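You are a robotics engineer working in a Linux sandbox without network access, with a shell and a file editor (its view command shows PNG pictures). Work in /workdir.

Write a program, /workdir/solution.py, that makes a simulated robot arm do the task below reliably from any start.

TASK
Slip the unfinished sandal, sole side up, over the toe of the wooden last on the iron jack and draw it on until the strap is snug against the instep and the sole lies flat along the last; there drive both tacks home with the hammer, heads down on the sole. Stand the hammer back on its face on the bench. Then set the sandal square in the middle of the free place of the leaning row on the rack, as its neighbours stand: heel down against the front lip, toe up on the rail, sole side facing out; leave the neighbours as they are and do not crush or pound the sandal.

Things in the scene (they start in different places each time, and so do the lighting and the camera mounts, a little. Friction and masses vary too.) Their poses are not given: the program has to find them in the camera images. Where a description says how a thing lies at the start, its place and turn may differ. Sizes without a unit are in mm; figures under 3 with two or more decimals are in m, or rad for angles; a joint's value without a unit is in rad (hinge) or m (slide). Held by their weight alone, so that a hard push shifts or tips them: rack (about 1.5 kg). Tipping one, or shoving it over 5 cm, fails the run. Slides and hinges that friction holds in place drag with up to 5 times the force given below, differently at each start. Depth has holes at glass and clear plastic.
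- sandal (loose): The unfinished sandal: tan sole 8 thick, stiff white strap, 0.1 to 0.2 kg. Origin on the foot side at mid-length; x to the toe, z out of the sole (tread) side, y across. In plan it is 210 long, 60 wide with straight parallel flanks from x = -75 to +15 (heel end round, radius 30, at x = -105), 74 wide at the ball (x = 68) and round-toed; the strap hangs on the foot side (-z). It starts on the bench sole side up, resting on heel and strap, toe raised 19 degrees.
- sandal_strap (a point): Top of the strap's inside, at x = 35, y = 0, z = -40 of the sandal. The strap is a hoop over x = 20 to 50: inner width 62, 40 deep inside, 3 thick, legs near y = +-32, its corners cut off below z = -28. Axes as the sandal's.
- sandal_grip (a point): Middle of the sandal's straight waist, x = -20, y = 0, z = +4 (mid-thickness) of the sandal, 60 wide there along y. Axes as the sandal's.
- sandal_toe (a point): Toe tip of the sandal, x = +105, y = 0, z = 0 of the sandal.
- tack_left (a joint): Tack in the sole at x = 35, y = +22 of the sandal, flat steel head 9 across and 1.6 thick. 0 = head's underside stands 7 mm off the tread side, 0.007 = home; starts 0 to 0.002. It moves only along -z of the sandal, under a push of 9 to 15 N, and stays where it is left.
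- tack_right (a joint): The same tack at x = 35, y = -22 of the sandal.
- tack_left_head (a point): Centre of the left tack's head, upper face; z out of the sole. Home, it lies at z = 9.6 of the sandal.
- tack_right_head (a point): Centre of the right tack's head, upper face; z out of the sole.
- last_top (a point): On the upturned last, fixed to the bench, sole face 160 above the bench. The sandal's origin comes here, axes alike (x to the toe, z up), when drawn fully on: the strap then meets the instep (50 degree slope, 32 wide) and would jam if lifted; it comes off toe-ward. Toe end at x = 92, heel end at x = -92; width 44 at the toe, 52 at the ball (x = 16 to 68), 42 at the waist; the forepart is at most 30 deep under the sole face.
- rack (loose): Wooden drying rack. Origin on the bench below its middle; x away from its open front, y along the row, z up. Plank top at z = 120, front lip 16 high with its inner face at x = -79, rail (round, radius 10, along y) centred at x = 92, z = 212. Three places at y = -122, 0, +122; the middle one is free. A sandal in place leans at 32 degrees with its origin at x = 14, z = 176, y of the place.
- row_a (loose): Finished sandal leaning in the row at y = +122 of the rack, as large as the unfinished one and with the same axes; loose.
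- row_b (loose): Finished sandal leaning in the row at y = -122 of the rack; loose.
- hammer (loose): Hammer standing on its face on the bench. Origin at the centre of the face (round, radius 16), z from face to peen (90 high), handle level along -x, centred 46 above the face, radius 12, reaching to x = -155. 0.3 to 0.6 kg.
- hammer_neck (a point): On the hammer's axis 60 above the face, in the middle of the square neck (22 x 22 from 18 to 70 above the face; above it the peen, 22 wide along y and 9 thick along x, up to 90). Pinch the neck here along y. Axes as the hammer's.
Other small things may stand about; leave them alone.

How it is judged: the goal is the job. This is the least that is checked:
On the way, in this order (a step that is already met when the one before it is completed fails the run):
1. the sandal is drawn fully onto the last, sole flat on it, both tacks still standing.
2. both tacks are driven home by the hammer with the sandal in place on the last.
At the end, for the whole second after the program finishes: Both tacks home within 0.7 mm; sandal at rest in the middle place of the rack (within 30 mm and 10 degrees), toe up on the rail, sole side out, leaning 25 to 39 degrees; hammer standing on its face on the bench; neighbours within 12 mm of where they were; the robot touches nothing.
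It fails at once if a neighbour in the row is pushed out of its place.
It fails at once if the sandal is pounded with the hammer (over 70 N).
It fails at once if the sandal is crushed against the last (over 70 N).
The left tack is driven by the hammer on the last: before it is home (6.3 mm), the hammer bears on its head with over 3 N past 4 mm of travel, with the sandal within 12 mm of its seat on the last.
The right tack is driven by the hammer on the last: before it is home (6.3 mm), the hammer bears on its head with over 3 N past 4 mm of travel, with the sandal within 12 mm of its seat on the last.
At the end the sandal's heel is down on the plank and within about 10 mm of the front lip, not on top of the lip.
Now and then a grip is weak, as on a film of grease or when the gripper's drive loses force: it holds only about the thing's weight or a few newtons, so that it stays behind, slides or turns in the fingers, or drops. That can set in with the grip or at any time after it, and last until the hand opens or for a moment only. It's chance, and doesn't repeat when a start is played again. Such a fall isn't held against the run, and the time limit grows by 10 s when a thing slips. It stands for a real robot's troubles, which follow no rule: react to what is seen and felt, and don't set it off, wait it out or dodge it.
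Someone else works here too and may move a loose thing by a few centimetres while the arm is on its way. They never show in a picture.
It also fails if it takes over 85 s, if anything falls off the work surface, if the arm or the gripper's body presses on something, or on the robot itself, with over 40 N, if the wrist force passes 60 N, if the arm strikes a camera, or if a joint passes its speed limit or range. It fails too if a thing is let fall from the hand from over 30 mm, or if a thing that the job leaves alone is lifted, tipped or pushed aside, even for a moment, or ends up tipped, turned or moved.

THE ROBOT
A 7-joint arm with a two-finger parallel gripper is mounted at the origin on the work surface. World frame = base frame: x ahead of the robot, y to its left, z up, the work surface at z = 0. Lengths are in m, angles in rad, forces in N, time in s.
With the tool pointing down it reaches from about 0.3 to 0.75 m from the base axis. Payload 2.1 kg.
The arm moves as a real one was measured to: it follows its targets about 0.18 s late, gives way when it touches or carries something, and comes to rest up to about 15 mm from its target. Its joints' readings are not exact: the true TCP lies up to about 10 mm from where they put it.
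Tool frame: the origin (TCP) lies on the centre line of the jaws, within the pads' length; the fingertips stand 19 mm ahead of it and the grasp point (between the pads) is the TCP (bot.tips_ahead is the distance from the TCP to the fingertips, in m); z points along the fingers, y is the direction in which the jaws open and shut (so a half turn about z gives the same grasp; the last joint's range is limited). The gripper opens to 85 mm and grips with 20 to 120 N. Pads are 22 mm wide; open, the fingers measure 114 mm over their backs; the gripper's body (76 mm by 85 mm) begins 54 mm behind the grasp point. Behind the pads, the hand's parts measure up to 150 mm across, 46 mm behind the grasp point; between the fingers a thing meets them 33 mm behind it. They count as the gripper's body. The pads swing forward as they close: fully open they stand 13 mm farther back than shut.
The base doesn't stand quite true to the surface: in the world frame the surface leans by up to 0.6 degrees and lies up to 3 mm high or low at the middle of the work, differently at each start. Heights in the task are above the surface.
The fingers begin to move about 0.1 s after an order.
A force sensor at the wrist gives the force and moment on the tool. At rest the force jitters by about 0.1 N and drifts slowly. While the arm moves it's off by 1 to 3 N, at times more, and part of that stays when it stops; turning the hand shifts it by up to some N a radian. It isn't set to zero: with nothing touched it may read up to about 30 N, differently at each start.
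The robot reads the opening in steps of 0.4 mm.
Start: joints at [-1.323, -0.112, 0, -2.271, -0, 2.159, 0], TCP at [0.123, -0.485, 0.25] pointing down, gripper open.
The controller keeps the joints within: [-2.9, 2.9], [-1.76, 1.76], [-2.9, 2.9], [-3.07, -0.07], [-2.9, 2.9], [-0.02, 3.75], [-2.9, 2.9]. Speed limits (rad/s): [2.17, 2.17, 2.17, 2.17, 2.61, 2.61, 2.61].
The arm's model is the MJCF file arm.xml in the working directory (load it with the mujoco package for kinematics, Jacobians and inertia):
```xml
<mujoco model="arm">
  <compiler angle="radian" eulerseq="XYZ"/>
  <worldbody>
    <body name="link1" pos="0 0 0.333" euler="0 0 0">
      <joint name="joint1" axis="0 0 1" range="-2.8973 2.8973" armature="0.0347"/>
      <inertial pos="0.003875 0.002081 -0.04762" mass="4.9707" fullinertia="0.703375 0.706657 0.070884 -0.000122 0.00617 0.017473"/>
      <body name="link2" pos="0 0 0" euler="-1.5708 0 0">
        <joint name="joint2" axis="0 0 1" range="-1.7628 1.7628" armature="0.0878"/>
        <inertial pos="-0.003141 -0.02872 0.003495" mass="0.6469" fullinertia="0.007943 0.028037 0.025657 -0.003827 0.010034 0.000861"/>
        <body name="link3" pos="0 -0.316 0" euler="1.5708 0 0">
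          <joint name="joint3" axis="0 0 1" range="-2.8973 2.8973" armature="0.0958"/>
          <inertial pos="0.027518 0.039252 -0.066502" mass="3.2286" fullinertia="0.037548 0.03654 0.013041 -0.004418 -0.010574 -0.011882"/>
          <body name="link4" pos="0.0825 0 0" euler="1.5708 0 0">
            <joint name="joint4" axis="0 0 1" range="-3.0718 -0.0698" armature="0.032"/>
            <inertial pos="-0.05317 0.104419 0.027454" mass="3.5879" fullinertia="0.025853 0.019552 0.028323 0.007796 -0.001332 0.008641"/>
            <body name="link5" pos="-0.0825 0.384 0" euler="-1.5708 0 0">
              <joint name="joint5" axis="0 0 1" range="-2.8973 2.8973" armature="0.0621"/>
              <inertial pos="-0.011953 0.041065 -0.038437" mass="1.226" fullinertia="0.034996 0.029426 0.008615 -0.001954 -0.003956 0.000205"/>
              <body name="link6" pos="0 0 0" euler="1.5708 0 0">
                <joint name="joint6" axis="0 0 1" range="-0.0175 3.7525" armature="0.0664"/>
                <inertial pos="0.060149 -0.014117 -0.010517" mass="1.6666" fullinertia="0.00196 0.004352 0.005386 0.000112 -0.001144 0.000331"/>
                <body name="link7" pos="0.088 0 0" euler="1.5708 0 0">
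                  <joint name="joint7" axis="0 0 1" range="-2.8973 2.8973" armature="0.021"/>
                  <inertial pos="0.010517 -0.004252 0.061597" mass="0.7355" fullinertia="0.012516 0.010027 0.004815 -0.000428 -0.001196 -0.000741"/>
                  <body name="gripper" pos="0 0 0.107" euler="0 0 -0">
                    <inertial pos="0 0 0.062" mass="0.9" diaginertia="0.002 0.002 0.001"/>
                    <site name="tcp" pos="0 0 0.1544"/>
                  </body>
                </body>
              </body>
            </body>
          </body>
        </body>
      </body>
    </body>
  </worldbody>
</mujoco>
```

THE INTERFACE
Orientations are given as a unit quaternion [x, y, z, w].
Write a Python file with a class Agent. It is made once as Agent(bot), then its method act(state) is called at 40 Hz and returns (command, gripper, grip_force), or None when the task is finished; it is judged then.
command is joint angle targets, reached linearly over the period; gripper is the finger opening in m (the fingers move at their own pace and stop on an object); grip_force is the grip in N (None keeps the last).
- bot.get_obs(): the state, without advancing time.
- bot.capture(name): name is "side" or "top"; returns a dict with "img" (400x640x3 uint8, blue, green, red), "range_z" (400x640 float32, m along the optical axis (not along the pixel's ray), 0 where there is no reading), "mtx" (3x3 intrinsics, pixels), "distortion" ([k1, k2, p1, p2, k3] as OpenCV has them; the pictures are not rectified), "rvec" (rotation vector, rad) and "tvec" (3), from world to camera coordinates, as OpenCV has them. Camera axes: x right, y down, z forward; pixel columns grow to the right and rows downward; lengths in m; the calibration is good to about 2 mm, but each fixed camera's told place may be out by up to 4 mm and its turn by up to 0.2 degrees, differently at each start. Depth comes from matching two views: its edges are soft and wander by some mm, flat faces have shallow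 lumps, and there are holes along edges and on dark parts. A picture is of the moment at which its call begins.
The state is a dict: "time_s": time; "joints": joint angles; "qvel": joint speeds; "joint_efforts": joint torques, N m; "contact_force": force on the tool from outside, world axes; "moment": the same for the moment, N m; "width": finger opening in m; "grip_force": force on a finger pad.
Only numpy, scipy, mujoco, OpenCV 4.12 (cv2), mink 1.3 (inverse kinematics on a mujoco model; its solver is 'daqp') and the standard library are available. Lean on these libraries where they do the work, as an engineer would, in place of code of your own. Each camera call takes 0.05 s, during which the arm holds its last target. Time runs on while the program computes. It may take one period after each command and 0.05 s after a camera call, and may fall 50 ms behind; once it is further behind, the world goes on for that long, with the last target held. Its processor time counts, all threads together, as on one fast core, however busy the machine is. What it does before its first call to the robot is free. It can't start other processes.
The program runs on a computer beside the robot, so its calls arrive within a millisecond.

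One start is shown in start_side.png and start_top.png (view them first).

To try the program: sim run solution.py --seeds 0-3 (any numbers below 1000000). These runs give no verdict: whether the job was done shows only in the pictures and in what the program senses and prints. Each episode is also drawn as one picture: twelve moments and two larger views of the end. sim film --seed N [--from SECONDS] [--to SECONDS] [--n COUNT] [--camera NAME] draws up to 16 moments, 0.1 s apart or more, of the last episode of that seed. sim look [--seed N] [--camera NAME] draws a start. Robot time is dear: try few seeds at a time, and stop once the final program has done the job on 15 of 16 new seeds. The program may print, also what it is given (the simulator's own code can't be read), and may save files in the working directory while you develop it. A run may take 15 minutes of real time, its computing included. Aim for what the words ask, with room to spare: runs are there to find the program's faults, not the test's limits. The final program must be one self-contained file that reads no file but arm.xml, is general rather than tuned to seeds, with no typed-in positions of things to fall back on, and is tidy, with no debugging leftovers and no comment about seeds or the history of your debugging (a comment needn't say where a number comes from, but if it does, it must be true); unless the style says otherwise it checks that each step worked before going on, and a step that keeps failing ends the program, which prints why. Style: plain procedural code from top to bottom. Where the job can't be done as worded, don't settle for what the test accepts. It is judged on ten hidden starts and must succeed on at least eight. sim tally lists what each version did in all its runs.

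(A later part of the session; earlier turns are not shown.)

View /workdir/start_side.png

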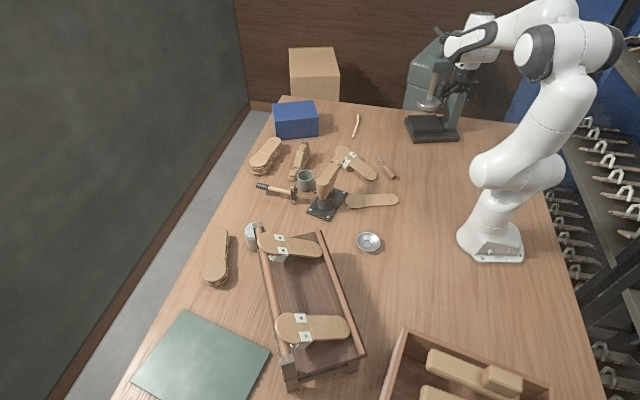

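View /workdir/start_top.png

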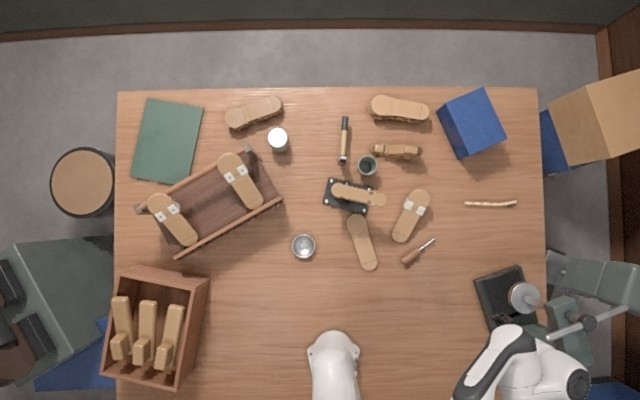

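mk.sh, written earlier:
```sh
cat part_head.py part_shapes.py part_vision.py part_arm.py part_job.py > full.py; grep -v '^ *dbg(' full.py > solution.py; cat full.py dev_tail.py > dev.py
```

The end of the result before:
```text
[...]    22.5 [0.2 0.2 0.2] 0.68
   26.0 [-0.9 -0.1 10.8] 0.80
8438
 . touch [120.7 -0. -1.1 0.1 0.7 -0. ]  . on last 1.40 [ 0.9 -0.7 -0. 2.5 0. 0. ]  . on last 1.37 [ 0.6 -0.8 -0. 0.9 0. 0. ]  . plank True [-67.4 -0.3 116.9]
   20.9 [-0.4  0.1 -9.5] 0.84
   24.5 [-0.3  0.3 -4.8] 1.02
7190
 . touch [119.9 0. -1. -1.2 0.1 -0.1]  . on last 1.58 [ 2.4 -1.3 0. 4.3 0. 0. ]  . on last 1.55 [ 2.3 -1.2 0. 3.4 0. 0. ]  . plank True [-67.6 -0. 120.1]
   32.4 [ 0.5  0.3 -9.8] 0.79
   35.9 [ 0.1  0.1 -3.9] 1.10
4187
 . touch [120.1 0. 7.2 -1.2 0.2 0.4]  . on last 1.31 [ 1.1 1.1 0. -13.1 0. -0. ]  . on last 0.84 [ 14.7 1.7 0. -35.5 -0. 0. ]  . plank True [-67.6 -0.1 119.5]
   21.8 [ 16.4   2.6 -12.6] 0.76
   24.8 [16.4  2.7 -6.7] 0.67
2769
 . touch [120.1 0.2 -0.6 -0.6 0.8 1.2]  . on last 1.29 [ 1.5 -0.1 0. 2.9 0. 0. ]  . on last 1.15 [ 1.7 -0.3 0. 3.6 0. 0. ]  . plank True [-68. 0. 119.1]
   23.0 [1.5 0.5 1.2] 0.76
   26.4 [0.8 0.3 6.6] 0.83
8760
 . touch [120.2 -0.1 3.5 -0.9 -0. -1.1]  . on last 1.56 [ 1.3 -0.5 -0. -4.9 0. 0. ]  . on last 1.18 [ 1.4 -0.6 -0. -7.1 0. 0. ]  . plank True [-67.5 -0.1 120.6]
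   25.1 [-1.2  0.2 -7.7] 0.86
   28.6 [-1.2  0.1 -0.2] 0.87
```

```bash
cd /workdir && cat > e9.py <<'EOF'
from ed import *
F='part_job.py'
ed(F,'''def plan_hammer_grasp(r):
    def ways_to(grasp):
        yield 0, [shifted(grasp, 0.16 * UP), shifted(grasp, 0.06 * UP), grasp]
''','''def plan_hammer_grasp(r):
    """From above, or along the line of the handle if the sandal on the last overhangs."""
    def ways_to(grasp):
        for cost, aside, rise in ((0, 0, 0.06), (0.008, 0.065, 0.024), (0.008, -0.065, 0.024)):
            hover = shifted(grasp, apply(pose(yaw=yaw_of(r.hammer)), np.array([aside, 0, rise])))
            yield cost, [shifted(hover, (0.16 - rise) * UP), hover, grasp]
''',
'''    return choose_way(r, grasps, ways_to, r.hammer, HAMMER_BODY, np.vstack([r.clutter, apply(r.last, SANDAL.edges[:, :3])]))
''','''    obstacles = np.vstack([r.clutter, apply(r.last, SANDAL.edges[:, :3])])
    return choose_way(r, grasps, ways_to, r.hammer, HAMMER_BODY, obstacles)
''',
'''    r.hammer_opening = r.opening
''','''    r.hammer_opening, r.hammer_aside = r.opening, (r.way[1] - r.way[2])[:3, 3] * [1, 1, 0]
''',
'''    yield from move(r, shifted(r.hammer, 0.024 * UP) @ inv(r.held))
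''','''    yield from move(r, hammer_over_bench(r, 0.024))
''',
'''def take_hammer(r):
''','''def hammer_over_bench(r, height):
    """The hand's pose that holds the hammer upright at a height, on its way to or from where it stands."""
    return shifted(r.hammer, r.hammer_aside + height * UP) @ inv(r.held)


def take_hammer(r):
''',
'''        yield from move(r, shifted(r.goal, 0.03 * UP), shifted(r.hammer, 0.2 * UP) @ inv(r.held),
                        shifted(r.hammer, 0.04 * UP) @ inv(r.held))
''','''        yield from move(r, shifted(r.goal, 0.03 * UP), hammer_over_bench(r, 0.2), hammer_over_bench(r, 0.028))
''',
'''        yield from move(r, shifted(r.goal, 0.065 * UP), speed=0.15)
''','''        yield from move(r, *[shifted(r.goal, r.hammer_aside + rise * UP) for rise in (0.024, 0.065)], speed=0.15)
''',
'''    """Look at the hammer in the hand and follow any small slip; a Setback if the grip has failed."""
''','''    """Look at the hammer in the hand and follow any small slip; a Setback if the grip has failed. Returns the views."""
''',
'''        raise Setback("the hammer is slipping in the fingers")
''','''        raise Setback("the hammer is slipping in the fingers")
    return views
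''',
'''        yield from check_hammer(r)
        if max(gap''','''        views = yield from check_hammer(r)
        if gap(see_on_last(r, views), r.sandal)[0] > 0.006:
            raise Setback("the sandal has shifted on the last")
        if max(gap''',
'''        if standing and not is_seated(r, 0.010):
            say(r, "the sandal has shifted on the last")
''','''        if standing and not is_seated(r, 0.007):
''',
'''    raise Failed("the hammer keeps slipping")''','''    raise Failed("the tacks could not be driven and the hammer stood back")''',
'''    if stopped and (travel > 0.004 or pressed_before and abs(heights[-1]) < 0.003):
''','''    # A tack resists all the way down; if the load fell away, the face skidded off it.
    resisted = min(loads[np.argmax(np.array(loads) > 7):]) > 4.5
    if stopped and resisted and (travel > 0.004 or pressed_before and abs(heights[-1]) < 0.003):
''',
'''sandal_over_last(r, CLEAR_OF_TOE, 0.008))''','''sandal_over_last(r, CLEAR_OF_TOE, 0.011))''',
'''feel(r, -UP, 0.016, 0.015, 1.5)''','''feel(r, -UP, 0.022, 0.015, 1.5)''',
'''(0.007, 0.005)):''','''(0.007, 0.009)):''',
'''    a = yield from feel(r, -UP, 0.012, 0.012, 1.5)
    dbg(f"plank {a} {''','''    if not (yield from feel(r, -UP, 0.018, 0.012, 1.5)):
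        say(r, "the plank was not felt under the heel")
    dbg(f"plank {''',
'''    a = yield from feel(r, -r.rack[:3, 0], 0.012, 0.012, 2)
    dbg(f"lip {a} {''','''    if not (yield from feel(r, -r.rack[:3, 0], 0.012, 0.012, 2)):
        say(r, "the lip was not felt behind the heel")
    dbg(f"lip {''')
EOF
python e9.py; sh mk.sh; OMP_NUM_THREADS=1 python lay.py | cut -d'|' -f1,3 | grep -v "way 16.0"
cat > t4.py <<'EOF'
from lib import *
import re
for L in '3378 252 7630 1457 3348 1809 2188 5048 2690 1661 4173 1450 3718 8438 7190 4187 2769 8760'.split():
    T,C,S=load(L);t=np.array([x[0]['time_s'] for x in T]);F=np.array([x[0]['contact_force'][2] for x in T]);o=[]
    ct=[c[2]['time_s'] for c in C]
    for ts,s in S:
        if 'pressed' in s:
            t0=max(c for c in ct if c<ts);m=(t>=t0)&(t<=ts);f=F[m];f=np.convolve(f,[.5,.5],'valid')-np.median(f[:12]);o.append('%.1f'%f[np.argmax(f>7):].min())
    print(L,o)
EOF
python t4.py
```

```text
  0 ['0.90', '0.83', '0.89', '0.51'] ham@last [-29.  91. -59.] | way 7.8 0.05 [  -0.    0.   68. 3142. -150.    0.] [ 0.  0. 60.]
  1 ['0.86', '0.90', '0.87', '0.55'] ham@last [ 23. 180. 260.] | way 8.6 0.038 [  -0.    0.   68. 3142.    0.   -0.] [ 0.  0. 60.]
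  4 ['0.78', '0.83', '0.79', '0.73'] ham@last [-158.   44.  278.] | way 7.7 0.05 [    0.     0.    68. -3142.    -0.    -0.] [ 0.  0. 60.]
 21 ['0.89', '0.67', '0.85', '0.64'] ham@last [-160.    8.  252.] | way -8.8 0.05 [    0.    -0.    68. -3142.    -0.    -0.] [-53.  38.  24.]
 41 ['0.86', '0.72', '0.88', '0.68'] ham@last [-46.  95. 248.] | way 13.6 0.05 [    0.     0.    68. -3142.     0.    -0.] [ 0.  0. 60.]
 45 ['0.87', '0.86', '0.84', '0.60'] ham@last [ -1. 191. 237.] | way 10.6 0.05 [   0.    0.   68. 3142.    0.    0.] [ 0.  0. 60.]
 50 ['0.90', '0.83', '0.91', '0.75'] ham@last [ 71. 106. 231.] | way 13.8 0.05 [   0.    0.   68. 3142.    0.   -0.] [ 0.  0. 60.]
 60 ['0.87', '0.78', '0.87', '0.61'] ham@last [-168.   37.  291.] | way 12.6 0.05 [    0.     0.    68. -3142.    -0.    -0.] [ 0.  0. 60.]
3378 ['7.4', '7.4']
252 ['7.2', '7.2']
7630 ['7.0', '7.2', '7.3', '7.2']
1457 ['7.3', '7.5']
3348 ['7.4', '7.5']
1809 ['7.1', '7.3']
2188 ['7.1', '7.3']
5048 ['7.4', '7.2']
2690 ['7.5', '7.3']
1661 ['7.3', '7.1']
4173 ['7.3', '7.1']
1450 ['7.1', '7.3']
3718 ['7.2', '7.0']
8438 ['7.1', '7.0']
7190 ['7.3', '7.4']
4187 ['1.4', '7.2']
2769 ['7.4', '7.2']
8760 ['7.2', '7.1']
```

```bash
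cd /workdir && cat > t5.py <<'EOF'
from lay import *
np.set_printoptions(precision=1)
r=robot(21);P=np.vstack([r.clutter, apply(r.last, SANDAL.edges[:, :3])])
for lean in (0,-.15,.15,-.3,.3):
    g=r.hammer@pose(z=.068,yaw=np.pi,lean=lean);o=[clearance(hand_body(.05),[g],P)]
    for a,rise in((0,.06),(.065,.024),(-.065,.024),(.065,.01),(-.065,.01),(.09,.024),(-.09,.024)):
        h=shifted(g,apply(pose(yaw=yaw_of(r.hammer)),np.array([a,0,rise])));w=[shifted(h,(.16-rise)*UP),h,g]
        o.append(min(clearance(hand_body(.05),w,P),8e-3+clearance(HAMMER_BODY,[shifted(H@inv(g)@r.hammer,.005*UP) for H in w[:2]],P)))
    print(lean,suits_wrist(r,g),np.array(o)*1e3)
EOF
python t5.py
```

```text
0 True [ 3.5 -9.6 -0.8 -7.4  0.7 -4.2 -0.  -6.3]
-0.15 True [  2.4 -11.8  -1.9  -4.4   2.3  -4.2  -0.2  -4.2]
0.15 True [  2.7  -6.3   2.7 -10.3   2.7  -4.2   2.7  -7. ]
-0.3 True [ -4.2 -12.3  -4.2  -4.2  -4.2  -4.2  -4.2  -4.2]
0.3 True [  5.1  -4.9   5.1 -10.5   5.1  -6.3   5.1  -7. ]
```

```bash
cd /workdir && cat > e10.py <<'EOF'
from ed import *
F='part_job.py'
ed(F,'(0.008, 0.065, 0.024), (0.008, -0.065, 0.024)','(0.008, 0.065, 0.012), (0.008, -0.065, 0.012)',
'''def hammer_over_bench(r, height):
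    """The hand's pose that holds the hammer upright at a height, on its way to or from where it stands."""
    return shifted(r.hammer, r.hammer_aside + height * UP) @ inv(r.held)
''','''def hammer_over_bench(r, rise):
    """The hand's pose that holds the hammer upright, just clear of where it stands and `rise` higher."""
    return shifted(r.hammer, r.way_out + rise * UP) @ inv(r.held)
''',
'''    r.hammer_opening, r.hammer_aside = r.opening, (r.way[1] - r.way[2])[:3, 3] * [1, 1, 0]
''','''    r.hammer_opening, r.way_out = r.opening, np.minimum((r.way[1] - r.way[2])[:3, 3], [1, 1, 0.024])
''',
'hammer_over_bench(r, 0.024)','hammer_over_bench(r, 0)',
'hammer_over_bench(r, 0.2), hammer_over_bench(r, 0.028)','hammer_over_bench(r, 0.18), hammer_over_bench(r, 0.006)',
'''*[shifted(r.goal, r.hammer_aside + rise * UP) for rise in (0.024, 0.065)], speed=0.15)''','''shifted(r.goal, r.way_out), shifted(r.goal, r.way_out + 0.045 * UP), speed=0.15)''')
EOF
python e10.py; sh mk.sh
mkf(){ (cat dev.py; echo "FAULT=$2"; cat fault_tail.py) > f_$1.py; }
sed -i 's/if int(t\*40)%8==0/if int(t*40)%24==0/' fault_tail.py
mkf b "(('slip_over_toe','move'),0.8,99,0.0013)"
mkf c "(('draw_snug',),0,99,0.003)"
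mkf d "(('press_tack',),0.9,99,0.0018)"
(sim run dev.py --seeds 21 > fa.txt &  sim run f_b.py --seeds 30 > fb.txt & sim run f_c.py --seeds 31 > fc.txt & sim run f_d.py --seeds 32 > fd.txt & wait); for f in a b c d; do echo == $f; cut -c1-170 f$f.txt; done
```

```text
== a
seed 21: ran (49.78 s, 0.35 s of it while the program computed)
  peaks (forces smoothed over 0.04 s; joint_speed as a share of its limit): {'wrist_N': 23.68, 'joint_speed': 0.76}
  printed:
    log 4187
      0.0 s     . sandal 0.89
      0.0 s     . last 0.67
      0.0 s     . rack 0.85
      0.0 s     . hammer 0.64
      1.2 s     . way 15.4 0.083 [ -20.    0.    1.    0. -120.    0.] [-11.2   4.4  36. ]
      3.1 s     . again [1.19, 1.19]
      4.7 s     . pinched [ 20.8   2.4   0.6 -20.5 119.1  -4.1]
      5.5 s     . held [1.29, 1.14, 1.14] change [ -0.2   1.6   6.7   4.3 -20.   -0.8] least grip 64
      5.5 s     .   now [ 20.8   1.6   6.8  -8.3 116.7  -4.8]
      8.3 s     . held [0.8, 0.68, 0.69] change [  4.7  -2.6  -1.3 -21.5  24.9  -0.6] least grip 64
      8.3 s     .   now [ 24.7  -2.7   5.8 -21.5 116.5  -5.4]
     10.1 s     . touch [120.1   0.1   6.3  -0.9   0.1  -0.9]
     13.8 s     . snug True [-1.1  0.   6.3 -0.5  1.   0.6]
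     14.3 s     . way -8.0 0.05 [   0.     0.    68.  3141.6    0.    -0. ] [-53.   37.6  12. ]
     16.1 s     . on last 0.99 [  0.7   0.2   0.  -10.1  -0.   -0. ]
     16.1 s  the sandal is on the last
     16.1 s     . way -8.0 0.05 [   0.     0.    68.  3141.6    0.    -0. ] [-53.   37.6  12. ]
     17.2 s     . again [0.82, 0.83, 0.28]
     17.2 s     . hammer moved 0.4 2
     19.4 s     . pinched [    0.     -5.7   -68.7 -3144.3     0.9     0.7]
     20.3 s     . held [0.85, 0.74, 0.72] change [-0.4  0.7  0.   2.1 20.6 -0.2] least grip 64
     22.3 s     . held [0.49, 0.22, 0.22] change [-2.2  0.6  1.5 -6.4 15.7  0.1] least grip 108
     24.6 s     . pressed travel 7.2 end -0.9 load 26.3 grip 110
     24.6 s  the left tack is home
     25.7 s     . held [0.64, 0.54, 0.51] change [-1.3  0.6  1.4  5.6 -4.2  0.2] least grip 108
     28.0 s     . pressed travel 7.7 end -0.3 load 26.0 grip 111
     28.0 s  the right tack is home
     29.9 s     . held [0.93, 0.76, 0.73] change [-0.4  0.8  0.5  0.4 -6.  -0. ] least grip 107
     31.9 s     . stood 1.2
     33.4 s     . again [0.83, 0.84, 0.26]
     33.4 s     . on last 0.84 [ 2.7 -2.4  0.  46.1 -0.   0. ]
     33.4 s  the hammer stands on the bench
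     41.8 s     . held [1.21, 1.06, 1.06] change [ 2.7 -4.1  1.9 -5.8 -6.5 -0.5] least grip 64
     41.8 s     .   now [ 23.   -4.8   4.4   2.6 251.   -2.7]
     41.8 s     . again [1.4, 1.4]
     42.8 s     . held [1.2, 1.05, 1.06] change [ -0.6   0.5   0.2 -10.2 -14.6  -0.3] least grip 65
     42.8 s     .   now [ 21.8  -1.    4.   -3.2 247.   -3.3]
     45.5 s     . plank [-68.1  -0.3 118.9]
     46.9 s     . lip [-75.1  -0.1 120. ]
     48.4 s     . placed 1.60 [ 14.1   0.4 175.5  -1.2 567.1 -14.8]
     48.4 s  the sandal stands in the row
seed 21 drawn, picture: /workdir/pics/film_76_21.png
1 run
== b
seed 30: ran (28.47 s, 0.67 s of it while the program computed)
  peaks (forces smoothed over 0.04 s; joint_speed as a share of its limit): {'wrist_N': 9.11, 'joint_speed': 0.77}
  printed:
    log 1515
      0.0 s     . sandal 0.91
      0.0 s     . last 0.88
      0.0 s     . rack 0.87
      0.0 s     . hammer 0.70
      1.2 s     . way 15.4 0.083 [ -20.   -0.    1.    0. -120.    0.] [-10.5   5.8  36. ]
      3.2 s     . again [1.03, 1.05]
      4.8 s     . pinched [ 19.2  -1.    1.   -6.6 118.9  -1.9]
      5.6 s     . held [1.26, 1.11, 1.11] change [ -0.3  -1.9  -2.7   5.5 -11.2  -0.1] least grip 64
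      5.6 s     .   now [ 19.   -2.3  -2.1   3.4 117.   -2. ]
      6.6 s  FAULT ['move', 'tick'] w 60.1 g 4.9
      7.2 s  FAULT ['move', 'tick'] w 60.1 g 0.0
      7.8 s  FAULT ['hold', 'tick'] w 60.1 g 0.0
      7.9 s     . held [0.07, 0.07, 0.1] change [-23.2  -0.   -8.5 -24.  763.    2.2] least grip 0
      7.9 s  the sandal is slipping in the fingers
      8.4 s  FAULT ['move', 'tick'] w 60.1 g 0.0
      9.0 s  FAULT ['move', 'tick'] w 60.1 g 0.0
      9.6 s  FAULT ['move', 'tick'] w 60.1 g 0.0
     10.2 s  FAULT ['move', 'tick'] w 60.1 g 0.0
     10.8 s  FAULT ['move', 'tick'] w 60.1 g 0.0
     11.4 s  FAULT ['move_guarded', 'tick'] w 60.1 g 0.0
     12.0 s  FAULT ['feel', 'tick'] w 60.1 g 0.0
     12.4 s  FAULT off
     15.8 s     . recover {'bench': np.float64(1.530384753989381), 'last': np.float64(0.3708760690081775), 'rack': np.float64(0.06387549930269208)}
     15.8 s     . way -12.3 0.07 [-35.   0.   2.   0.   0.   0.] [-4.9 89.9 10.3]
     18.6 s     . again [0.91, 0.91]
     19.4 s  a finger came down on something
     19.4 s     . lever 72 pushed [-4.2  9.7  1. ] short 70.7
     20.2 s     . again [0.9, 0.9]
     21.0 s  a finger came down on something
     21.0 s     . lever 69 pushed [-3.8  5.2 -0.2] short 68.0
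     21.8 s     . again [0.94, 0.94]
     22.7 s  a finger came down on something
     22.7 s     . lever 84 pushed [-14.5  13.1   4.6] short 65.6
     23.5 s     . again [0.93, 0.93]
     24.4 s  a finger came down on something
     24.4 s     . lever 82 pushed [-5.3  3.9  0.6] short 57.8
     25.3 s     . again [0.94, 0.94]
     26.4 s  a finger came down on something
     26.4 s     . lever 160 pushed [-0.5  0.2  0.6] short 42.5
     27.2 s  stopped: the fingers can't be brought round the sandal
seed 30 drawn, picture: /workdir/pics/film_74_30.png
1 run
== c
seed 31: ran (76.24 s, 0.39 s of it while the program computed)
  peaks (forces smoothed over 0.04 s; joint_speed as a share of its limit): {'wrist_N': 22.96, 'joint_speed': 0.77}; upsets: ['sandal was moved 18 mm at 2.4 s']
  printed:
    log 6970
      0.0 s     . sandal 0.88
      0.0 s     . last 0.80
      0.0 s     . rack 0.81
      0.0 s     . hammer 0.69
      1.2 s     . way 14.9 0.083 [-58.  -0.   7.   0.   0.   0.] [-11.8  -2.3  36. ]
      3.5 s     . again [0.94, 1.06]
      3.5 s  the sandal has been moved
      3.5 s     . way 14.3 0.083 [-58.   0.   7.   0.   0.  -0.] [-11.8  -2.3  36. ]
      4.5 s     . again [1.06, 1.06]
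      6.1 s     . pinched [ 58.1   1.6  -8.1 -18.8  -0.9  -5.2]
      6.9 s     . held [1.23, 1.08, 1.08] change [  1.5   3.    5.1 -17.  -34.9  -1.7] least grip 64
      6.9 s     .   now [ 59.9   1.3  -5.1 -21.5  -4.9  -6.2]
     10.2 s     . held [0.98, 0.82, 0.81] change [  -0.7   -0.5   -8.4    8.2 -169.8    1.1] least grip 60
     10.2 s  the sandal is slipping in the fingers
     19.1 s     . recover {'bench': np.float64(1.3056854500109178), 'last': np.float64(0.3145153295858051), 'rack': np.float64(0.06618408325719452)}
     19.1 s     . way 15.5 0.083 [-3.  0.  1.  0. -0.  0.] [-11.8  -2.3  36. ]
     21.6 s     . again [0.79, 0.79]
     23.2 s     . pinched [ 2.8 -1.8 -1.9 22.5 -1.1  8.3]
     24.0 s     . held [0.98, 0.83, 0.84] change [  1.3   1.9   2.7 -13.6 -11.   -2.6] least grip 64
     24.0 s     .   now [ 4.2  1.1  0.8 17.3 -2.5  6.8]
     27.2 s     . held [0.73, 0.67, 0.66] change [  1.5  -0.5  -1.1 -22.5 -66.3  -0.8] least grip 64
     27.2 s     .   now [  5.8  -0.2  -0.6  -5.1 -68.7   7.2]
     28.9 s     . touch [120.1  -0.1   4.8  -0.8   0.3  -0.8]
     31.2 s  FAULT ['feel', 'tick'] w 61.2 g 0.3
     31.8 s  FAULT ['feel', 'tick'] w 61.2 g 0.0
     32.4 s  FAULT ['feel', 'tick'] w 61.2 g 0.0
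     32.5 s     . snug False [-10.    0.6   7.8   0.7   0.   -0.8]
     32.6 s  FAULT off
     33.0 s     . way 16.0 0.05 [    0.      0.     68.  -3141.6    -0.      0. ] [ 0.  0. 60.]
     35.1 s     . on last 1.57 [12.8  0.3  0.  -7.4 -0.   0. ]
     35.1 s  the sandal is not fully on
     40.9 s     . snug True [ 0.6  0.6 -0.6  0.8  1.4  0.5]
     41.5 s     . way 16.0 0.05 [    0.      0.     68.  -3141.6    -0.      0. ] [ 0.  0. 60.]
     43.6 s     . on last 1.55 [ 2.2 -0.4  0.  -2.1  0.   0. ]
     43.6 s  the sandal is on the last
     43.6 s     . way 16.0 0.05 [    0.      0.     68.  -3141.6    -0.      0. ] [ 0.  0. 60.]
     44.6 s     . again [0.76, 0.77, 0.33]
     44.6 s     . hammer moved 0.7 2
     46.7 s     . pinched [    1.     -4.8   -68.8 -3141.5     0.5     0.1]
     47.3 s     . held [1.0, 0.85, 0.84] change [-0.5 -0.2  3.   0.5 -6.9  0.1] least grip 0
     49.4 s     . held [0.99, 0.85, 0.85] change [ -0.5  -0.8   0.1  14.9 -12.8   0.4] least grip 107
     51.7 s     . pressed travel 6.5 end -1.1 load 26.5 grip 110
     51.7 s  the left tack is home
     52.8 s     . held [0.96, 0.8, 0.81] change [-1.4  0.2 -0.1 13.6  1.3 -0. ] least grip 108
     55.1 s     . pressed travel 6.6 end -0.1 load 26.5 grip 110
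     55.1 s  the right tack is home
     57.1 s     . held [0.92, 0.75, 0.76] change [  0.6   0.3   1.   -3.1 -15.9   0. ] least grip 108
     58.4 s     . stood 1.3
     59.7 s     . again [0.7, 0.7, 0.36]
     59.7 s     . on last 1.08 [ 1.7 -0.6  0.  -3.7 -0.   0. ]
     59.7 s  the hammer stands on the bench
     68.2 s     . held [1.28, 1.13, 1.12] change [  3.6  -2.8   1.9   4.6 -32.3   0.7] least grip 65
     68.2 s     .   now [ 23.9  -3.1   3.    9.1 241.5  -2.8]
     68.2 s     . again [1.5, 1.5]
     69.2 s     . held [1.25, 1.03, 1.09] change [ -0.8  -0.1   0.9   2.5 -16.7   0.6] least grip 65
     69.2 s     .   now [ 22.8  -1.    3.3  14.7 238.8  -3. ]
     71.9 s     . plank [-67.4  -0.2 119.1]
     73.3 s     . lip [-74.9  -0.4 120.3]
     74.8 s     . placed 1.62 [ 13.9   0.2 175.2   0.  558.5 -15.7]
     74.8 s  the sandal stands in the row
seed 31 drawn, picture: /workdir/pics/film_75_31.png
1 run
== d
seed 32: stopped at 29.92 s: the force at the wrist passed 60 N (29.92 s, 0.26 s of it while the program computed)
  peaks (forces smoothed over 0.04 s; joint_speed as a share of its limit): {'wrist_N': 60.81, 'joint_speed': 0.81}
  printed:
    log 2787
      0.0 s     . sandal 0.88
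      0.0 s     . last 0.85
      0.0 s     . rack 0.91
      0.0 s     . hammer 0.63
      1.2 s     . way 16.0 0.083 [-20.   0.   1.   0.   0.   0.] [-10.    6.7  36. ]
      3.2 s     . again [1.26, 1.26]
      4.8 s     . pinched [ 20.1   2.5  -1.6 -29.4  -1.2  -9.4]
      5.6 s     . held [1.35, 1.2, 1.2] change [-0.1 -0.5 -1.4 -1.7  0.  -3. ] least grip 64
      5.6 s     .   now [ 20.   -0.6  -3.1 -31.2  -1.1 -11.2]
      7.7 s     . held [1.06, 0.92, 0.91] change [ 2.1 -1.   1.4 10.2  4.8  0.1] least grip 64
      7.7 s     .   now [ 22.   -1.4  -1.5 -22.1  -0.6 -11.1]
      9.7 s     . touch [120.4   0.2   1.2  -0.4   0.6  -0.1]
     13.4 s     . snug True [-1.   0.1  0.9 -1.7  0.1  0.1]
     13.9 s     . way 16.0 0.05 [  -0.     0.    68.  3141.6    0.     0. ] [ 0.  0. 60.]
     16.0 s     . on last 1.66 [ 1.2 -0.9  0.  -2.7  0.  -0. ]
     16.0 s  the sandal is on the last
     16.0 s     . way 16.0 0.05 [  -0.     0.    68.  3141.6    0.     0. ] [ 0.  0. 60.]
     17.0 s     . again [0.72, 0.54, 0.31]
     17.0 s     . hammer moved 0.4 0
     19.0 s     . pinched [   0.5    0.3  -68.7 3135.1    0.4    0.3]
     19.7 s     . held [0.93, 0.77, 0.79] change [-0.8  0.7  2.1 -0.5  1.3  0. ] least grip 64
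     21.6 s     . held [0.97, 0.82, 0.84] change [-1.  -0.8 -0.9 -5.   6.2  0.5] least grip 107
     22.8 s  FAULT ['press_tack', 'tick'] w 22.3 g 0.1
     23.4 s  FAULT ['press_tack', 'tick'] w 22.3 g 0.0
     24.0 s     . pressed travel 31.1 end -25.7 load 5.1 grip 0
     24.0 s  FAULT ['move', 'tick'] w 22.3 g 0.0
     24.6 s  FAULT ['move', 'tick'] w 22.3 g 0.0
     25.0 s     . held [0.19, 0.19, 0.19] change [   1.5    1.2  -15.3   16.1 1560.9  -17.8] least grip 0
     25.0 s  the hammer is slipping in the fingers
     25.2 s  FAULT ['move', 'tick'] w 22.3 g 0.0
     25.8 s  FAULT ['move', 'tick'] w 22.3 g 0.0
     26.4 s  FAULT ['move', 'tick'] w 22.3 g 0.0
     27.0 s  FAULT ['move', 'tick'] w 22.3 g 0.0
     27.6 s  FAULT ['move', 'tick'] w 22.3 g 0.0
     28.2 s  FAULT ['move', 'tick'] w 22.3 g 0.0
     28.8 s  FAULT ['move', 'tick'] w 22.3 g 0.0
     29.4 s  FAULT ['move', 'tick'] w 22.3 g 0.0
seed 32 drawn, picture: /workdir/pics/film_77_32.png
1 run
```

```bash
cd /workdir && python t1.py 1515 7 20.5 hand; cp pics/s.png pics/s1.png; python pl.py 6970 4 20; python t1.py 6970 6 11 hand
```

View /workdir/pics/s1.png

View /workdir/pics/t.png

View /workdir/pics/s.png

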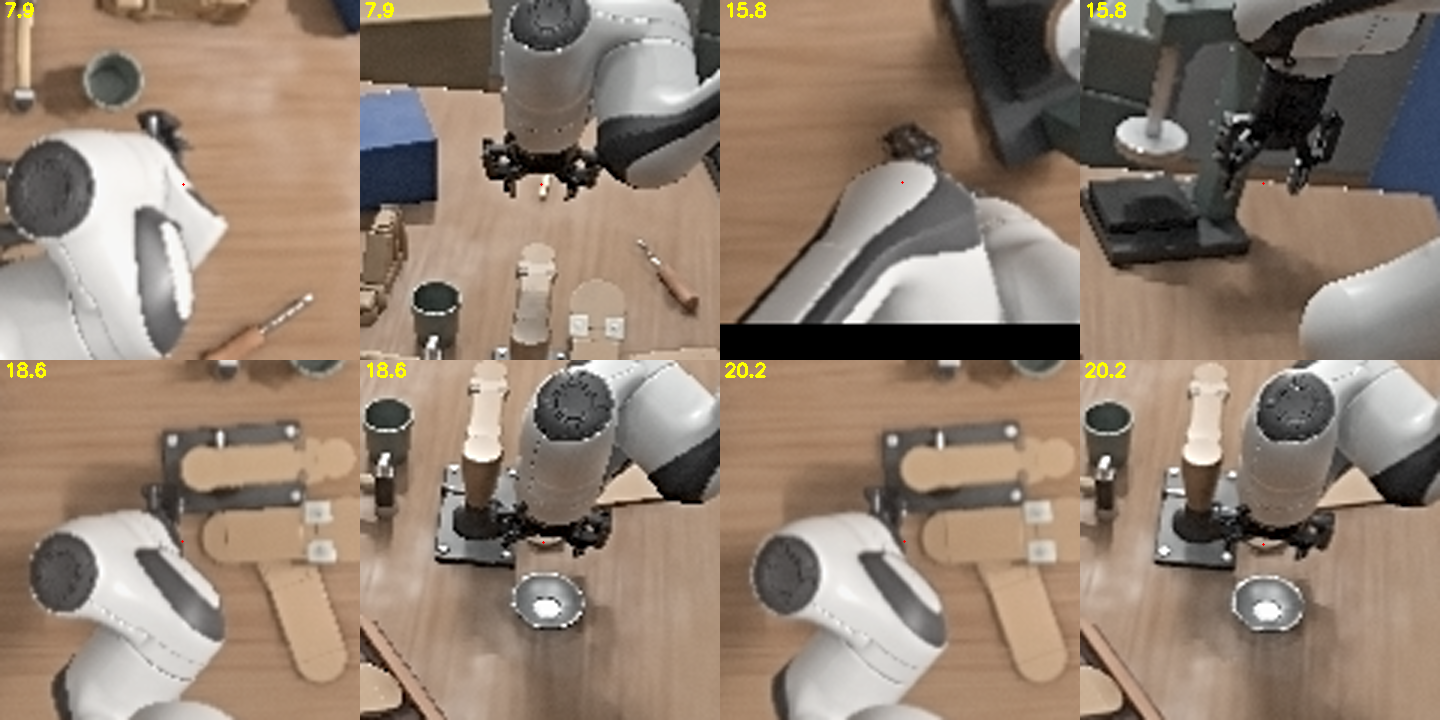

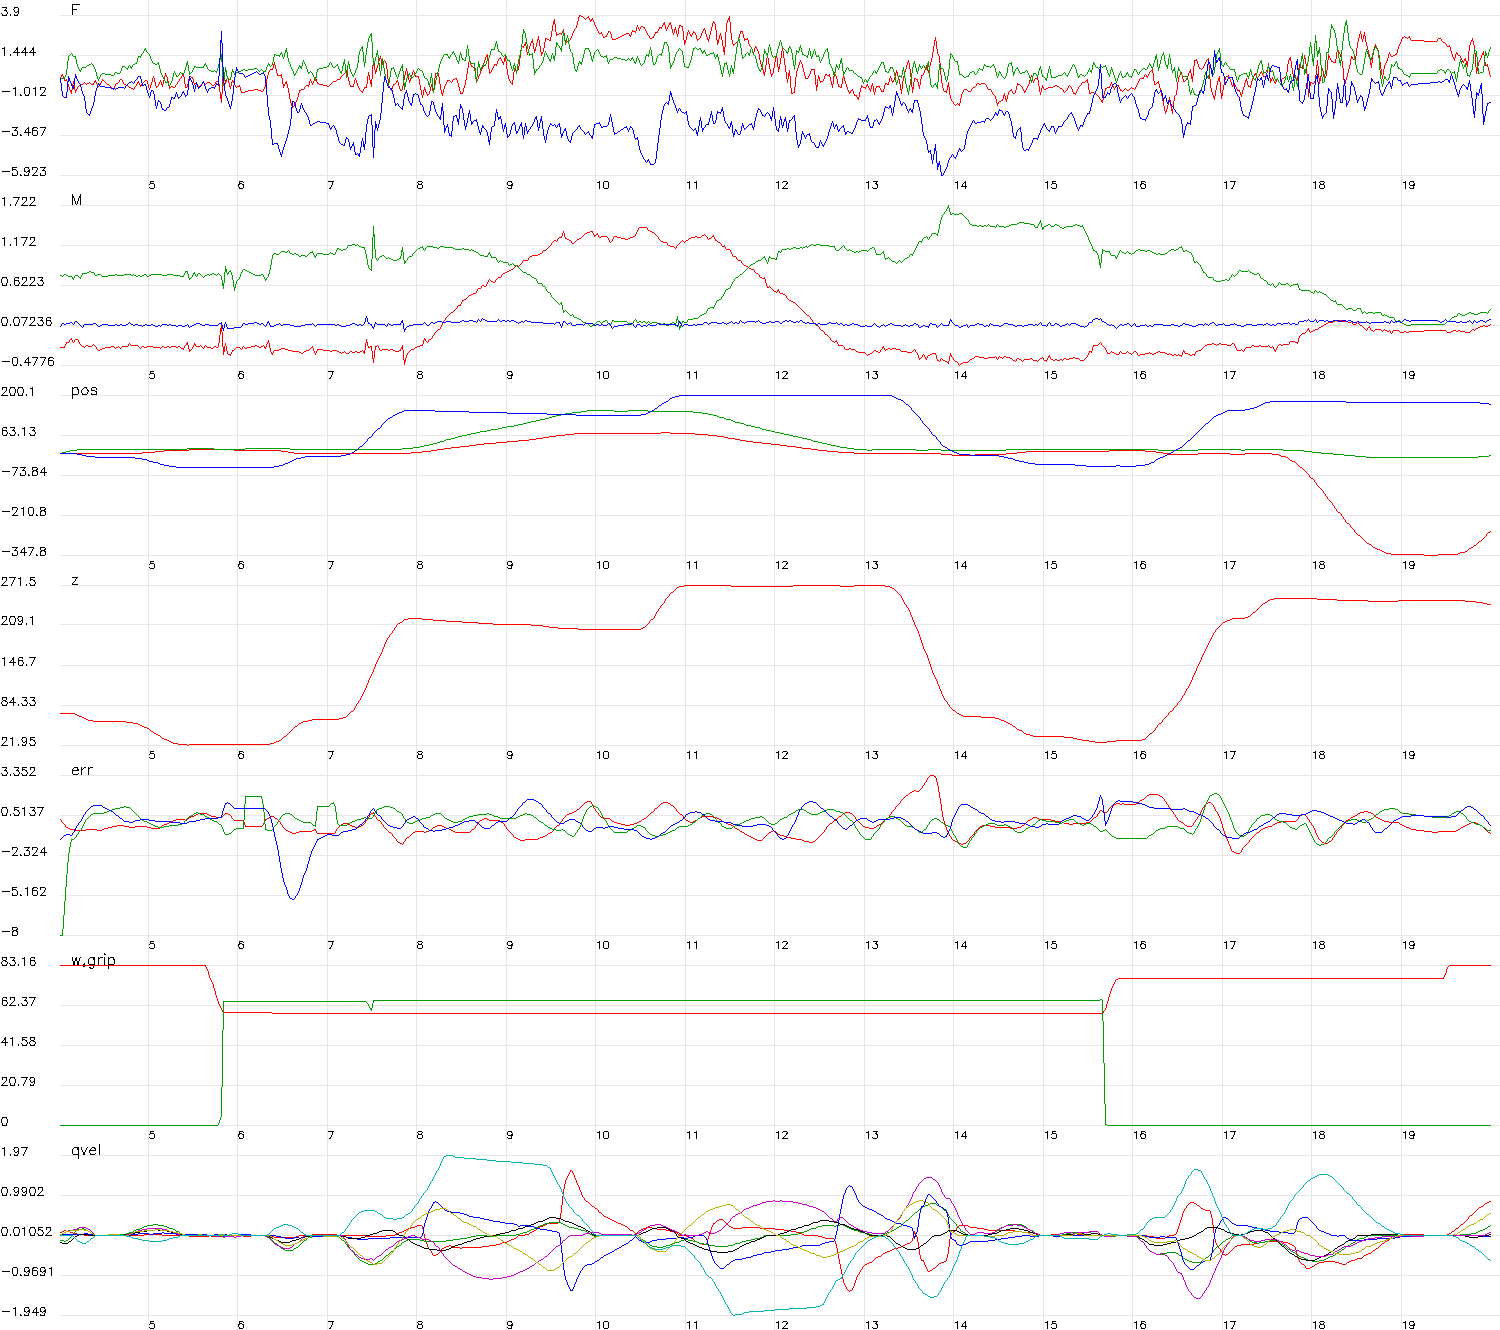

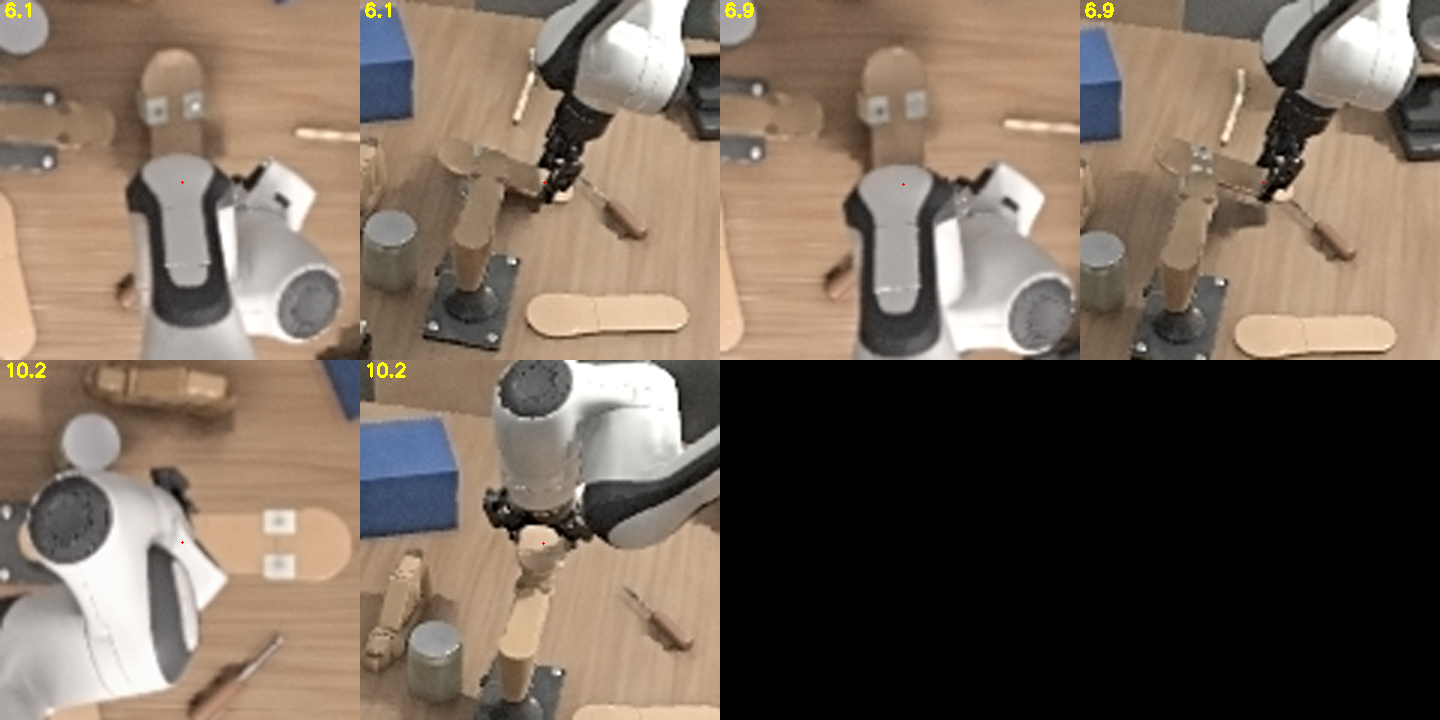

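```bash
cd /workdir && cat > e11.py <<'EOF'
from ed import *
F='part_job.py'
ed(F,'if turned < 0.05:','if turned < 0.08:',
'''    """Stand the hammer where it came from, let go and rise."""
    if r.goal''','''    """Bring the hammer's face down on the bench where it came from."""
    if abs(lean_of(r.held)) > 0.9:
        raise Failed("the hammer has turned too far in the fingers to be stood up")
    if r.goal''')
ed('fault_tail.py',"s.t0=t+delay; s.w=st['width']","s.t0=t+delay; s.w=st['width']+.0003",
"return out[0], s.w+slack, 20","""if t>s.t0+.1 and st['grip_force']>0.3 or st['grip_force']<=0.3: s.w+=np.clip((st['grip_force']-slack)*2e-6,-1e-5,6e-5)
                return out[0], s.w, 20""")
EOF
python e11.py; sh mk.sh
mkf(){ (cat dev.py; echo "FAULT=$2"; cat fault_tail.py) > f_$1.py; }
mkf a "(('hammer_tacks','move'),0.3,99,5)"
mkf b "(('lean_in_rack','move'),0.5,99,3)"
mkf c "(('draw_off','move_guarded'),0,99,2)"
mkf d "(('press_tack',),0.3,99,5)"
(sim run f_a.py --seeds 33 > fa.txt &  sim run f_b.py --seeds 34 > fb.txt & sim run f_c.py --seeds 35 > fc.txt & sim run f_d.py --seeds 36 > fd.txt & wait); for f in a b c d; do echo == $f; cut -c1-170 f$f.txt | awk 'NR<3{print} /is on the last/{p=1} p'; done
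```

```text
== a
seed 33: ran (28.92 s, 0.7 s of it while the program computed)
  peaks (forces smoothed over 0.04 s; joint_speed as a share of its limit): {'wrist_N': 18.47, 'joint_speed': 0.78}; upsets: ['sandal was moved 18 mm at 2.5 s']
     17.7 s  the sandal is on the last
     17.7 s     . way 16.0 0.05 [    0.      0.     68.  -3141.6    -0.     -0. ] [ 0.  0. 60.]
     18.7 s     . again [0.55, 0.55, 0.25]
     18.7 s     . hammer moved 1.5 11
     20.7 s     . pinched [    0.4    -1.    -68.7 -3140.4     0.3     0.3]
     21.4 s     . held [0.8, 0.52, 0.51] change [-1.2  0.8 -4.3 -3.6 47.5  0.2] least grip 64
     22.2 s  FAULT ['move', 'tick'] w 21.6 g 31.1
     22.8 s  FAULT ['move', 'tick'] w 22.0 g 3.0
     23.3 s     . held [0.69, 0.65, 0.7] change [   7.5   -0.3   -9.4  -15.8 -243.     0.1] least grip 0
     23.3 s  the hammer is slipping in the fingers
     24.0 s  FAULT ['move', 'tick'] w 22.0 g 1.4
     24.6 s  FAULT ['move', 'tick'] w 21.6 g 0.0
     25.2 s  FAULT ['hold', 'tick'] w 21.6 g 0.0
     25.3 s     . held [0.13, 0.39, 0.41] change [  -12.4    -0.6   -15.3 -6099.9  1563.6  -178.8] least grip 0
     25.3 s  the hammer is slipping in the fingers
     25.8 s  FAULT ['move_guarded', 'tick'] w 21.2 g 0.0
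     26.2 s     . stood 35.8
     26.2 s  FAULT off
     27.5 s     . again [-0.11, 0.34, 0.24]
     27.5 s  stopped: the hammer is not standing where it should
seed 33 drawn, picture: /workdir/pics/film_80_33.png
1 run
== b
seed 34: ran (65.32 s, 0.87 s of it while the program computed)
  peaks (forces smoothed over 0.04 s; joint_speed as a share of its limit): {'wrist_N': 23.76, 'joint_speed': 0.97}
     16.6 s  the sandal is on the last
     16.6 s     . way 16.0 0.05 [    0.      0.     68.  -3141.6     0.     -0. ] [ 0.  0. 60.]
     17.6 s     . again [0.7, 0.73, 0.3]
     17.6 s     . hammer moved 0.6 3
     19.7 s     . pinched [    0.2    -3.6   -68.7 -3135.6     0.4     0.4]
     20.3 s     . held [0.9, 0.75, 0.73] change [-0.7  0.1  1.6  4.2 12.5 -0.1] least grip 64
     22.2 s     . held [0.92, 0.79, 0.77] change [-0.6  0.7  0.1 -0.9  4.5  0.1] least grip 108
     24.6 s     . pressed travel 7.0 end -1.4 load 26.5 grip 110
     24.6 s  the left tack is home
     25.6 s     . held [0.92, 0.73, 0.77] change [-0.1  0.6 -2.  -5.1  1.2  0.3] least grip 108
     28.0 s     . pressed travel 7.9 end -0.2 load 26.2 grip 110
     28.0 s  the right tack is home
     29.8 s     . held [0.87, 0.72, 0.73] change [-0.4 -0.2 -1.4  1.6  5.4  0.2] least grip 108
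     30.9 s     . stood 1.6
     32.2 s     . again [0.74, 0.73, 0.28]
     32.2 s     . on last 1.11 [ 3.1 -0.2  0.  -5.7  0.  -0. ]
     32.2 s  the hammer stands on the bench
     38.4 s  FAULT ['move', 'tick'] w 58.7 g 64.5
     39.0 s  FAULT ['move', 'tick'] w 59.8 g 3.6
     39.6 s  FAULT ['move', 'tick'] w 59.8 g 3.1
     40.2 s  FAULT ['hold', 'tick'] w 59.8 g 3.0
     40.3 s     . held [0.19, 0.94, 0.95] change [   -6.2    -1.4    -5.2    14.3 -1527.4    25.2] least grip 3
     40.3 s  the sandal is slipping in the fingers
     40.8 s  FAULT ['move', 'tick'] w 59.8 g 3.0
     41.4 s  FAULT ['move', 'tick'] w 59.8 g 3.0
     42.0 s  FAULT ['move', 'tick'] w 60.1 g 3.6
     42.6 s  FAULT ['move', 'tick'] w 60.1 g 3.1
     43.2 s  FAULT ['move', 'tick'] w 60.1 g 3.0
     43.8 s  FAULT ['move', 'tick'] w 60.1 g 3.0
     44.4 s  FAULT ['move', 'tick'] w 60.1 g 3.0
     45.0 s  FAULT ['move_guarded', 'tick'] w 60.1 g 3.0
     45.6 s  FAULT ['feel', 'tick'] w 60.1 g 3.0
     45.9 s  FAULT off
     50.2 s     . recover {'bench': np.float64(1.6081393219601368), 'last': np.float64(0.3886310057773745), 'rack': np.float64(0.03509692127202711)}
     50.2 s     . way 15.4 0.083 [ -20.    0.    1.    0. -120.    0.] [-11.6   3.2  36. ]
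     52.3 s     . again [1.3, 1.3]
     53.9 s     . pinched [ 20.1   1.8   0.6 -11.7 118.9  -2.3]
     54.7 s     . held [1.37, 1.22, 1.22] change [-0.1  1.8  1.9 -9.1 -9.2 -0.8] least grip 3
     54.7 s     .   now [ 20.2   2.    2.2 -14.3 117.7  -2.9]
     57.5 s     . held [1.34, 1.19, 1.2] change [-0.5 -2.8 -1.1  5.5 -5.2  1.3] least grip 64
     57.5 s     .   now [ 19.8  -2.3   0.8  -7.  116.5  -2.4]
     57.5 s     . again [1.36, 1.37]
     58.5 s     . held [1.31, 1.16, 1.16] change [-1.   0.1 -0.1  0.1 -1.5 -0.7] least grip 64
     58.5 s     .   now [ 18.1  -0.5   1.   -6.2 116.1  -2.8]
     61.1 s     . plank [-67.8   0.1 120.8]
     62.4 s     . lip [-75.2  -0.1 122. ]
     63.9 s     . placed 1.65 [ 14.1   0.6 177.4   0.7 563.9   3.1]
     63.9 s  the sandal stands in the row
seed 34 drawn, picture: /workdir/pics/film_78_34.png
1 run
== c
seed 35: ran (55.5 s, 0.68 s of it while the program computed)
  peaks (forces smoothed over 0.04 s; joint_speed as a share of its limit): {'wrist_N': 24.04, 'joint_speed': 0.77}; upsets: ['sandal was moved 22 mm at 1.9 s']
     23.3 s  the sandal is on the last
     23.3 s     . way 16.0 0.05 [   0.     0.    68.  3141.6    0.    -0. ] [ 0.  0. 60.]
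     24.3 s     . again [0.71, 0.69, 0.36]
     24.3 s     . hammer moved 1.9 2
     26.3 s     . pinched [    1.1    -1.2   -68.7 -3144.9     0.4     0.2]
     27.0 s     . held [0.93, 0.79, 0.77] change [  0.5  -0.3   1.6  -1.5 -11.9   0.3] least grip 64
     29.0 s     . held [0.95, 0.75, 0.71] change [ 0.1 -0.2  2.4  2.  -8.5  0.1] least grip 107
     31.3 s     . pressed travel 7.5 end -1.9 load 26.1 grip 110
     31.3 s  the left tack is home
     32.4 s     . held [1.15, 1.0, 0.84] change [-0.7  0.2 -0.5  3.   1.4 -0.1] least grip 107
     34.7 s     . pressed travel 7.8 end -0.2 load 26.5 grip 110
     34.7 s  the right tack is home
     36.8 s     . held [0.89, 0.75, 0.74] change [  1.1   0.7  -0.9  -6.  -13.7  -0.2] least grip 108
     37.9 s     . stood 2.1
     39.2 s     . again [0.76, 0.76, 0.39]
     39.2 s     . on last 1.65 [ 1.9 -1.7  0.   4.2  0.  -0. ]
     39.2 s  the hammer stands on the bench
     43.2 s  FAULT ['move_guarded', 'tick'] w 58.7 g 64.8
     43.8 s  FAULT ['move_guarded', 'tick'] w 60.1 g 10.0
     44.4 s  FAULT ['move', 'tick'] w 60.1 g 1.1
     45.0 s  FAULT ['move', 'tick'] w 60.1 g 0.0
     45.6 s  FAULT ['move', 'tick'] w 60.1 g 0.0
     46.2 s  FAULT ['move', 'tick'] w 60.1 g 0.0
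     46.8 s  FAULT ['move', 'tick'] w 59.8 g 0.0
     47.0 s     . held [0.22, 0.25, 0.27] change [-19.4   6.5  13.8 -19.4 583.4  -2.7] least grip 0
     47.0 s  the sandal is slipping in the fingers
     47.4 s  FAULT ['move', 'tick'] w 59.8 g 0.0
     48.0 s  FAULT ['move', 'tick'] w 59.8 g 0.0
     48.6 s  FAULT ['move', 'tick'] w 59.8 g 0.0
     49.2 s  FAULT ['move', 'tick'] w 59.4 g 0.0
     49.8 s  FAULT ['move', 'tick'] w 59.4 g 0.0
     50.4 s  FAULT ['move_guarded', 'tick'] w 59.4 g 0.0
     50.9 s  FAULT off
     54.1 s     . recover {'bench': np.float64(0.4710108394076723), 'last': np.float64(0.38294081185091694), 'rack': np.float64(-0.0054748532588846655)}
     54.1 s  stopped: the sandal does not lie sole side up anywhere within reach
seed 35 drawn, picture: /workdir/pics/film_81_35.png
1 run
== d
seed 36: ran (61.76 s, 0.43 s of it while the program computed)
  peaks (forces smoothed over 0.04 s; joint_speed as a share of its limit): {'wrist_N': 22.21, 'joint_speed': 0.78}
     16.2 s  the sandal is on the last
     16.2 s     . way 16.0 0.05 [   0.     0.    68.  3141.6   -0.    -0. ] [ 0.  0. 60.]
     17.2 s     . again [0.67, 0.67, 0.34]
     17.2 s     . hammer moved 0.2 0
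     19.2 s     . pinched [   -0.1    -3.3   -68.8 -3138.9     0.4     0.9]
     19.9 s     . held [0.92, 0.73, 0.77] change [-0.4 -0.6 -0.8  0.2  8.9  0.2] least grip 64
     21.7 s     . held [0.66, 0.63, 0.65] change [ 0.8 -0.4 -1.4 -0.1 -2.4 -0. ] least grip 108
     22.2 s  FAULT ['press_tack', 'tick'] w 20.5 g 107.7
     22.8 s  FAULT ['press_tack', 'tick'] w 22.0 g 9.6
     23.4 s  FAULT ['press_tack', 'tick'] w 22.0 g 2.1
     24.0 s  FAULT ['press_tack', 'tick'] w 22.0 g 4.4
     24.6 s  FAULT ['press_tack', 'tick'] w 22.0 g 5.3
     24.7 s     . pressed travel 30.7 end -25.1 load 15.8 grip 5
     25.2 s  FAULT ['move', 'tick'] w 22.0 g 4.7
     25.8 s     . held [0.64, 0.52, 0.54] change [  9.9  -4.7   1.5  -0.5 -72.    0.1] least grip 2
     25.8 s  the hammer is slipping in the fingers
     26.4 s  FAULT ['move', 'tick'] w 22.0 g 5.1
     27.0 s  FAULT ['move', 'tick'] w 22.0 g 5.1
     27.6 s  FAULT ['hold', 'tick'] w 22.0 g 5.0
     27.7 s     . held [0.83, 0.95, 0.82] change [-5.7  0.2 17.5 23.4 32.1 -0.3] least grip 5
     27.7 s  the hammer is slipping in the fingers
     28.2 s  FAULT ['move_guarded', 'tick'] w 22.0 g 5.0
     28.8 s  FAULT ['feel', 'tick'] w 22.0 g 5.0
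     29.4 s  FAULT ['feel', 'tick'] w 22.0 g 5.0
     29.7 s     . stood -5.6
     29.7 s  FAULT off
     31.0 s     . again [0.84, 0.84, 0.3]
     31.0 s     . on last 0.89 [  1.6  -0.7   0.  -10.4  -0.    0. ]
     31.0 s     . way 16.0 0.05 [    0.      0.     68.  -3141.6     0.      0. ] [ 0.  0. 60.]
     31.6 s     . again [0.71, 0.71, 0.38]
     31.6 s     . hammer moved 0.3 1
     33.6 s     . pinched [    0.2    -1.7   -68.8 -3139.6     0.3     0.5]
     34.3 s     . held [0.92, 0.69, 0.76] change [-0.5 -0.8 -0.9  4.2 18.6  0.2] least grip 5
     36.1 s     . held [0.64, 0.54, 0.58] change [ 1.1 -0.5 -2.3 -3.7  1.7  0.2] least grip 107
     38.5 s     . pressed travel 1.0 end -1.6 load 26.1 grip 110
     38.5 s  the left tack is home
     39.6 s     . held [0.59, 0.53, 0.48] change [ -0.1   1.8  -1.  -11.   -3.8   0.1] least grip 108
     41.9 s     . pressed travel 8.0 end -0.2 load 26.0 grip 110
     41.9 s  the right tack is home
     43.7 s     . held [0.98, 0.71, 0.82] change [ 0.  -1.2 -4.2  6.  13.5  0.2] least grip 107
     45.0 s     . stood 1.9
     46.3 s     . again [0.64, 0.63, 0.34]
     46.3 s     . on last 1.21 [  1.7  -0.8   0.  -11.4  -0.   -0. ]
     46.3 s  the hammer stands on the bench
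     53.9 s     . held [1.09, 0.94, 0.94] change [  5.   -1.2  -0.3  -2.5 -11.    2.2] least grip 64
     53.9 s     .   now [ 25.2  -1.7   1.5  -1.4 246.7   0. ]
     53.9 s     . again [1.46, 1.46]
     54.9 s     . held [1.2, 1.05, 1.05] change [ -0.9  -0.2   0.4   0.9 -11.6  -1.1] least grip 64
     54.9 s     .   now [ 23.9  -0.7   1.6   0.5 243.3  -1. ]
     57.5 s     . plank [-67.6  -0.  118.8]
     58.9 s     . lip [-74.2   0.  120. ]
     60.4 s     . placed 1.58 [ 14.1   0.8 175.2  -1.  560.9  -0.3]
     60.4 s  the sandal stands in the row
seed 36 drawn, picture: /workdir/pics/film_79_36.png
1 run
```

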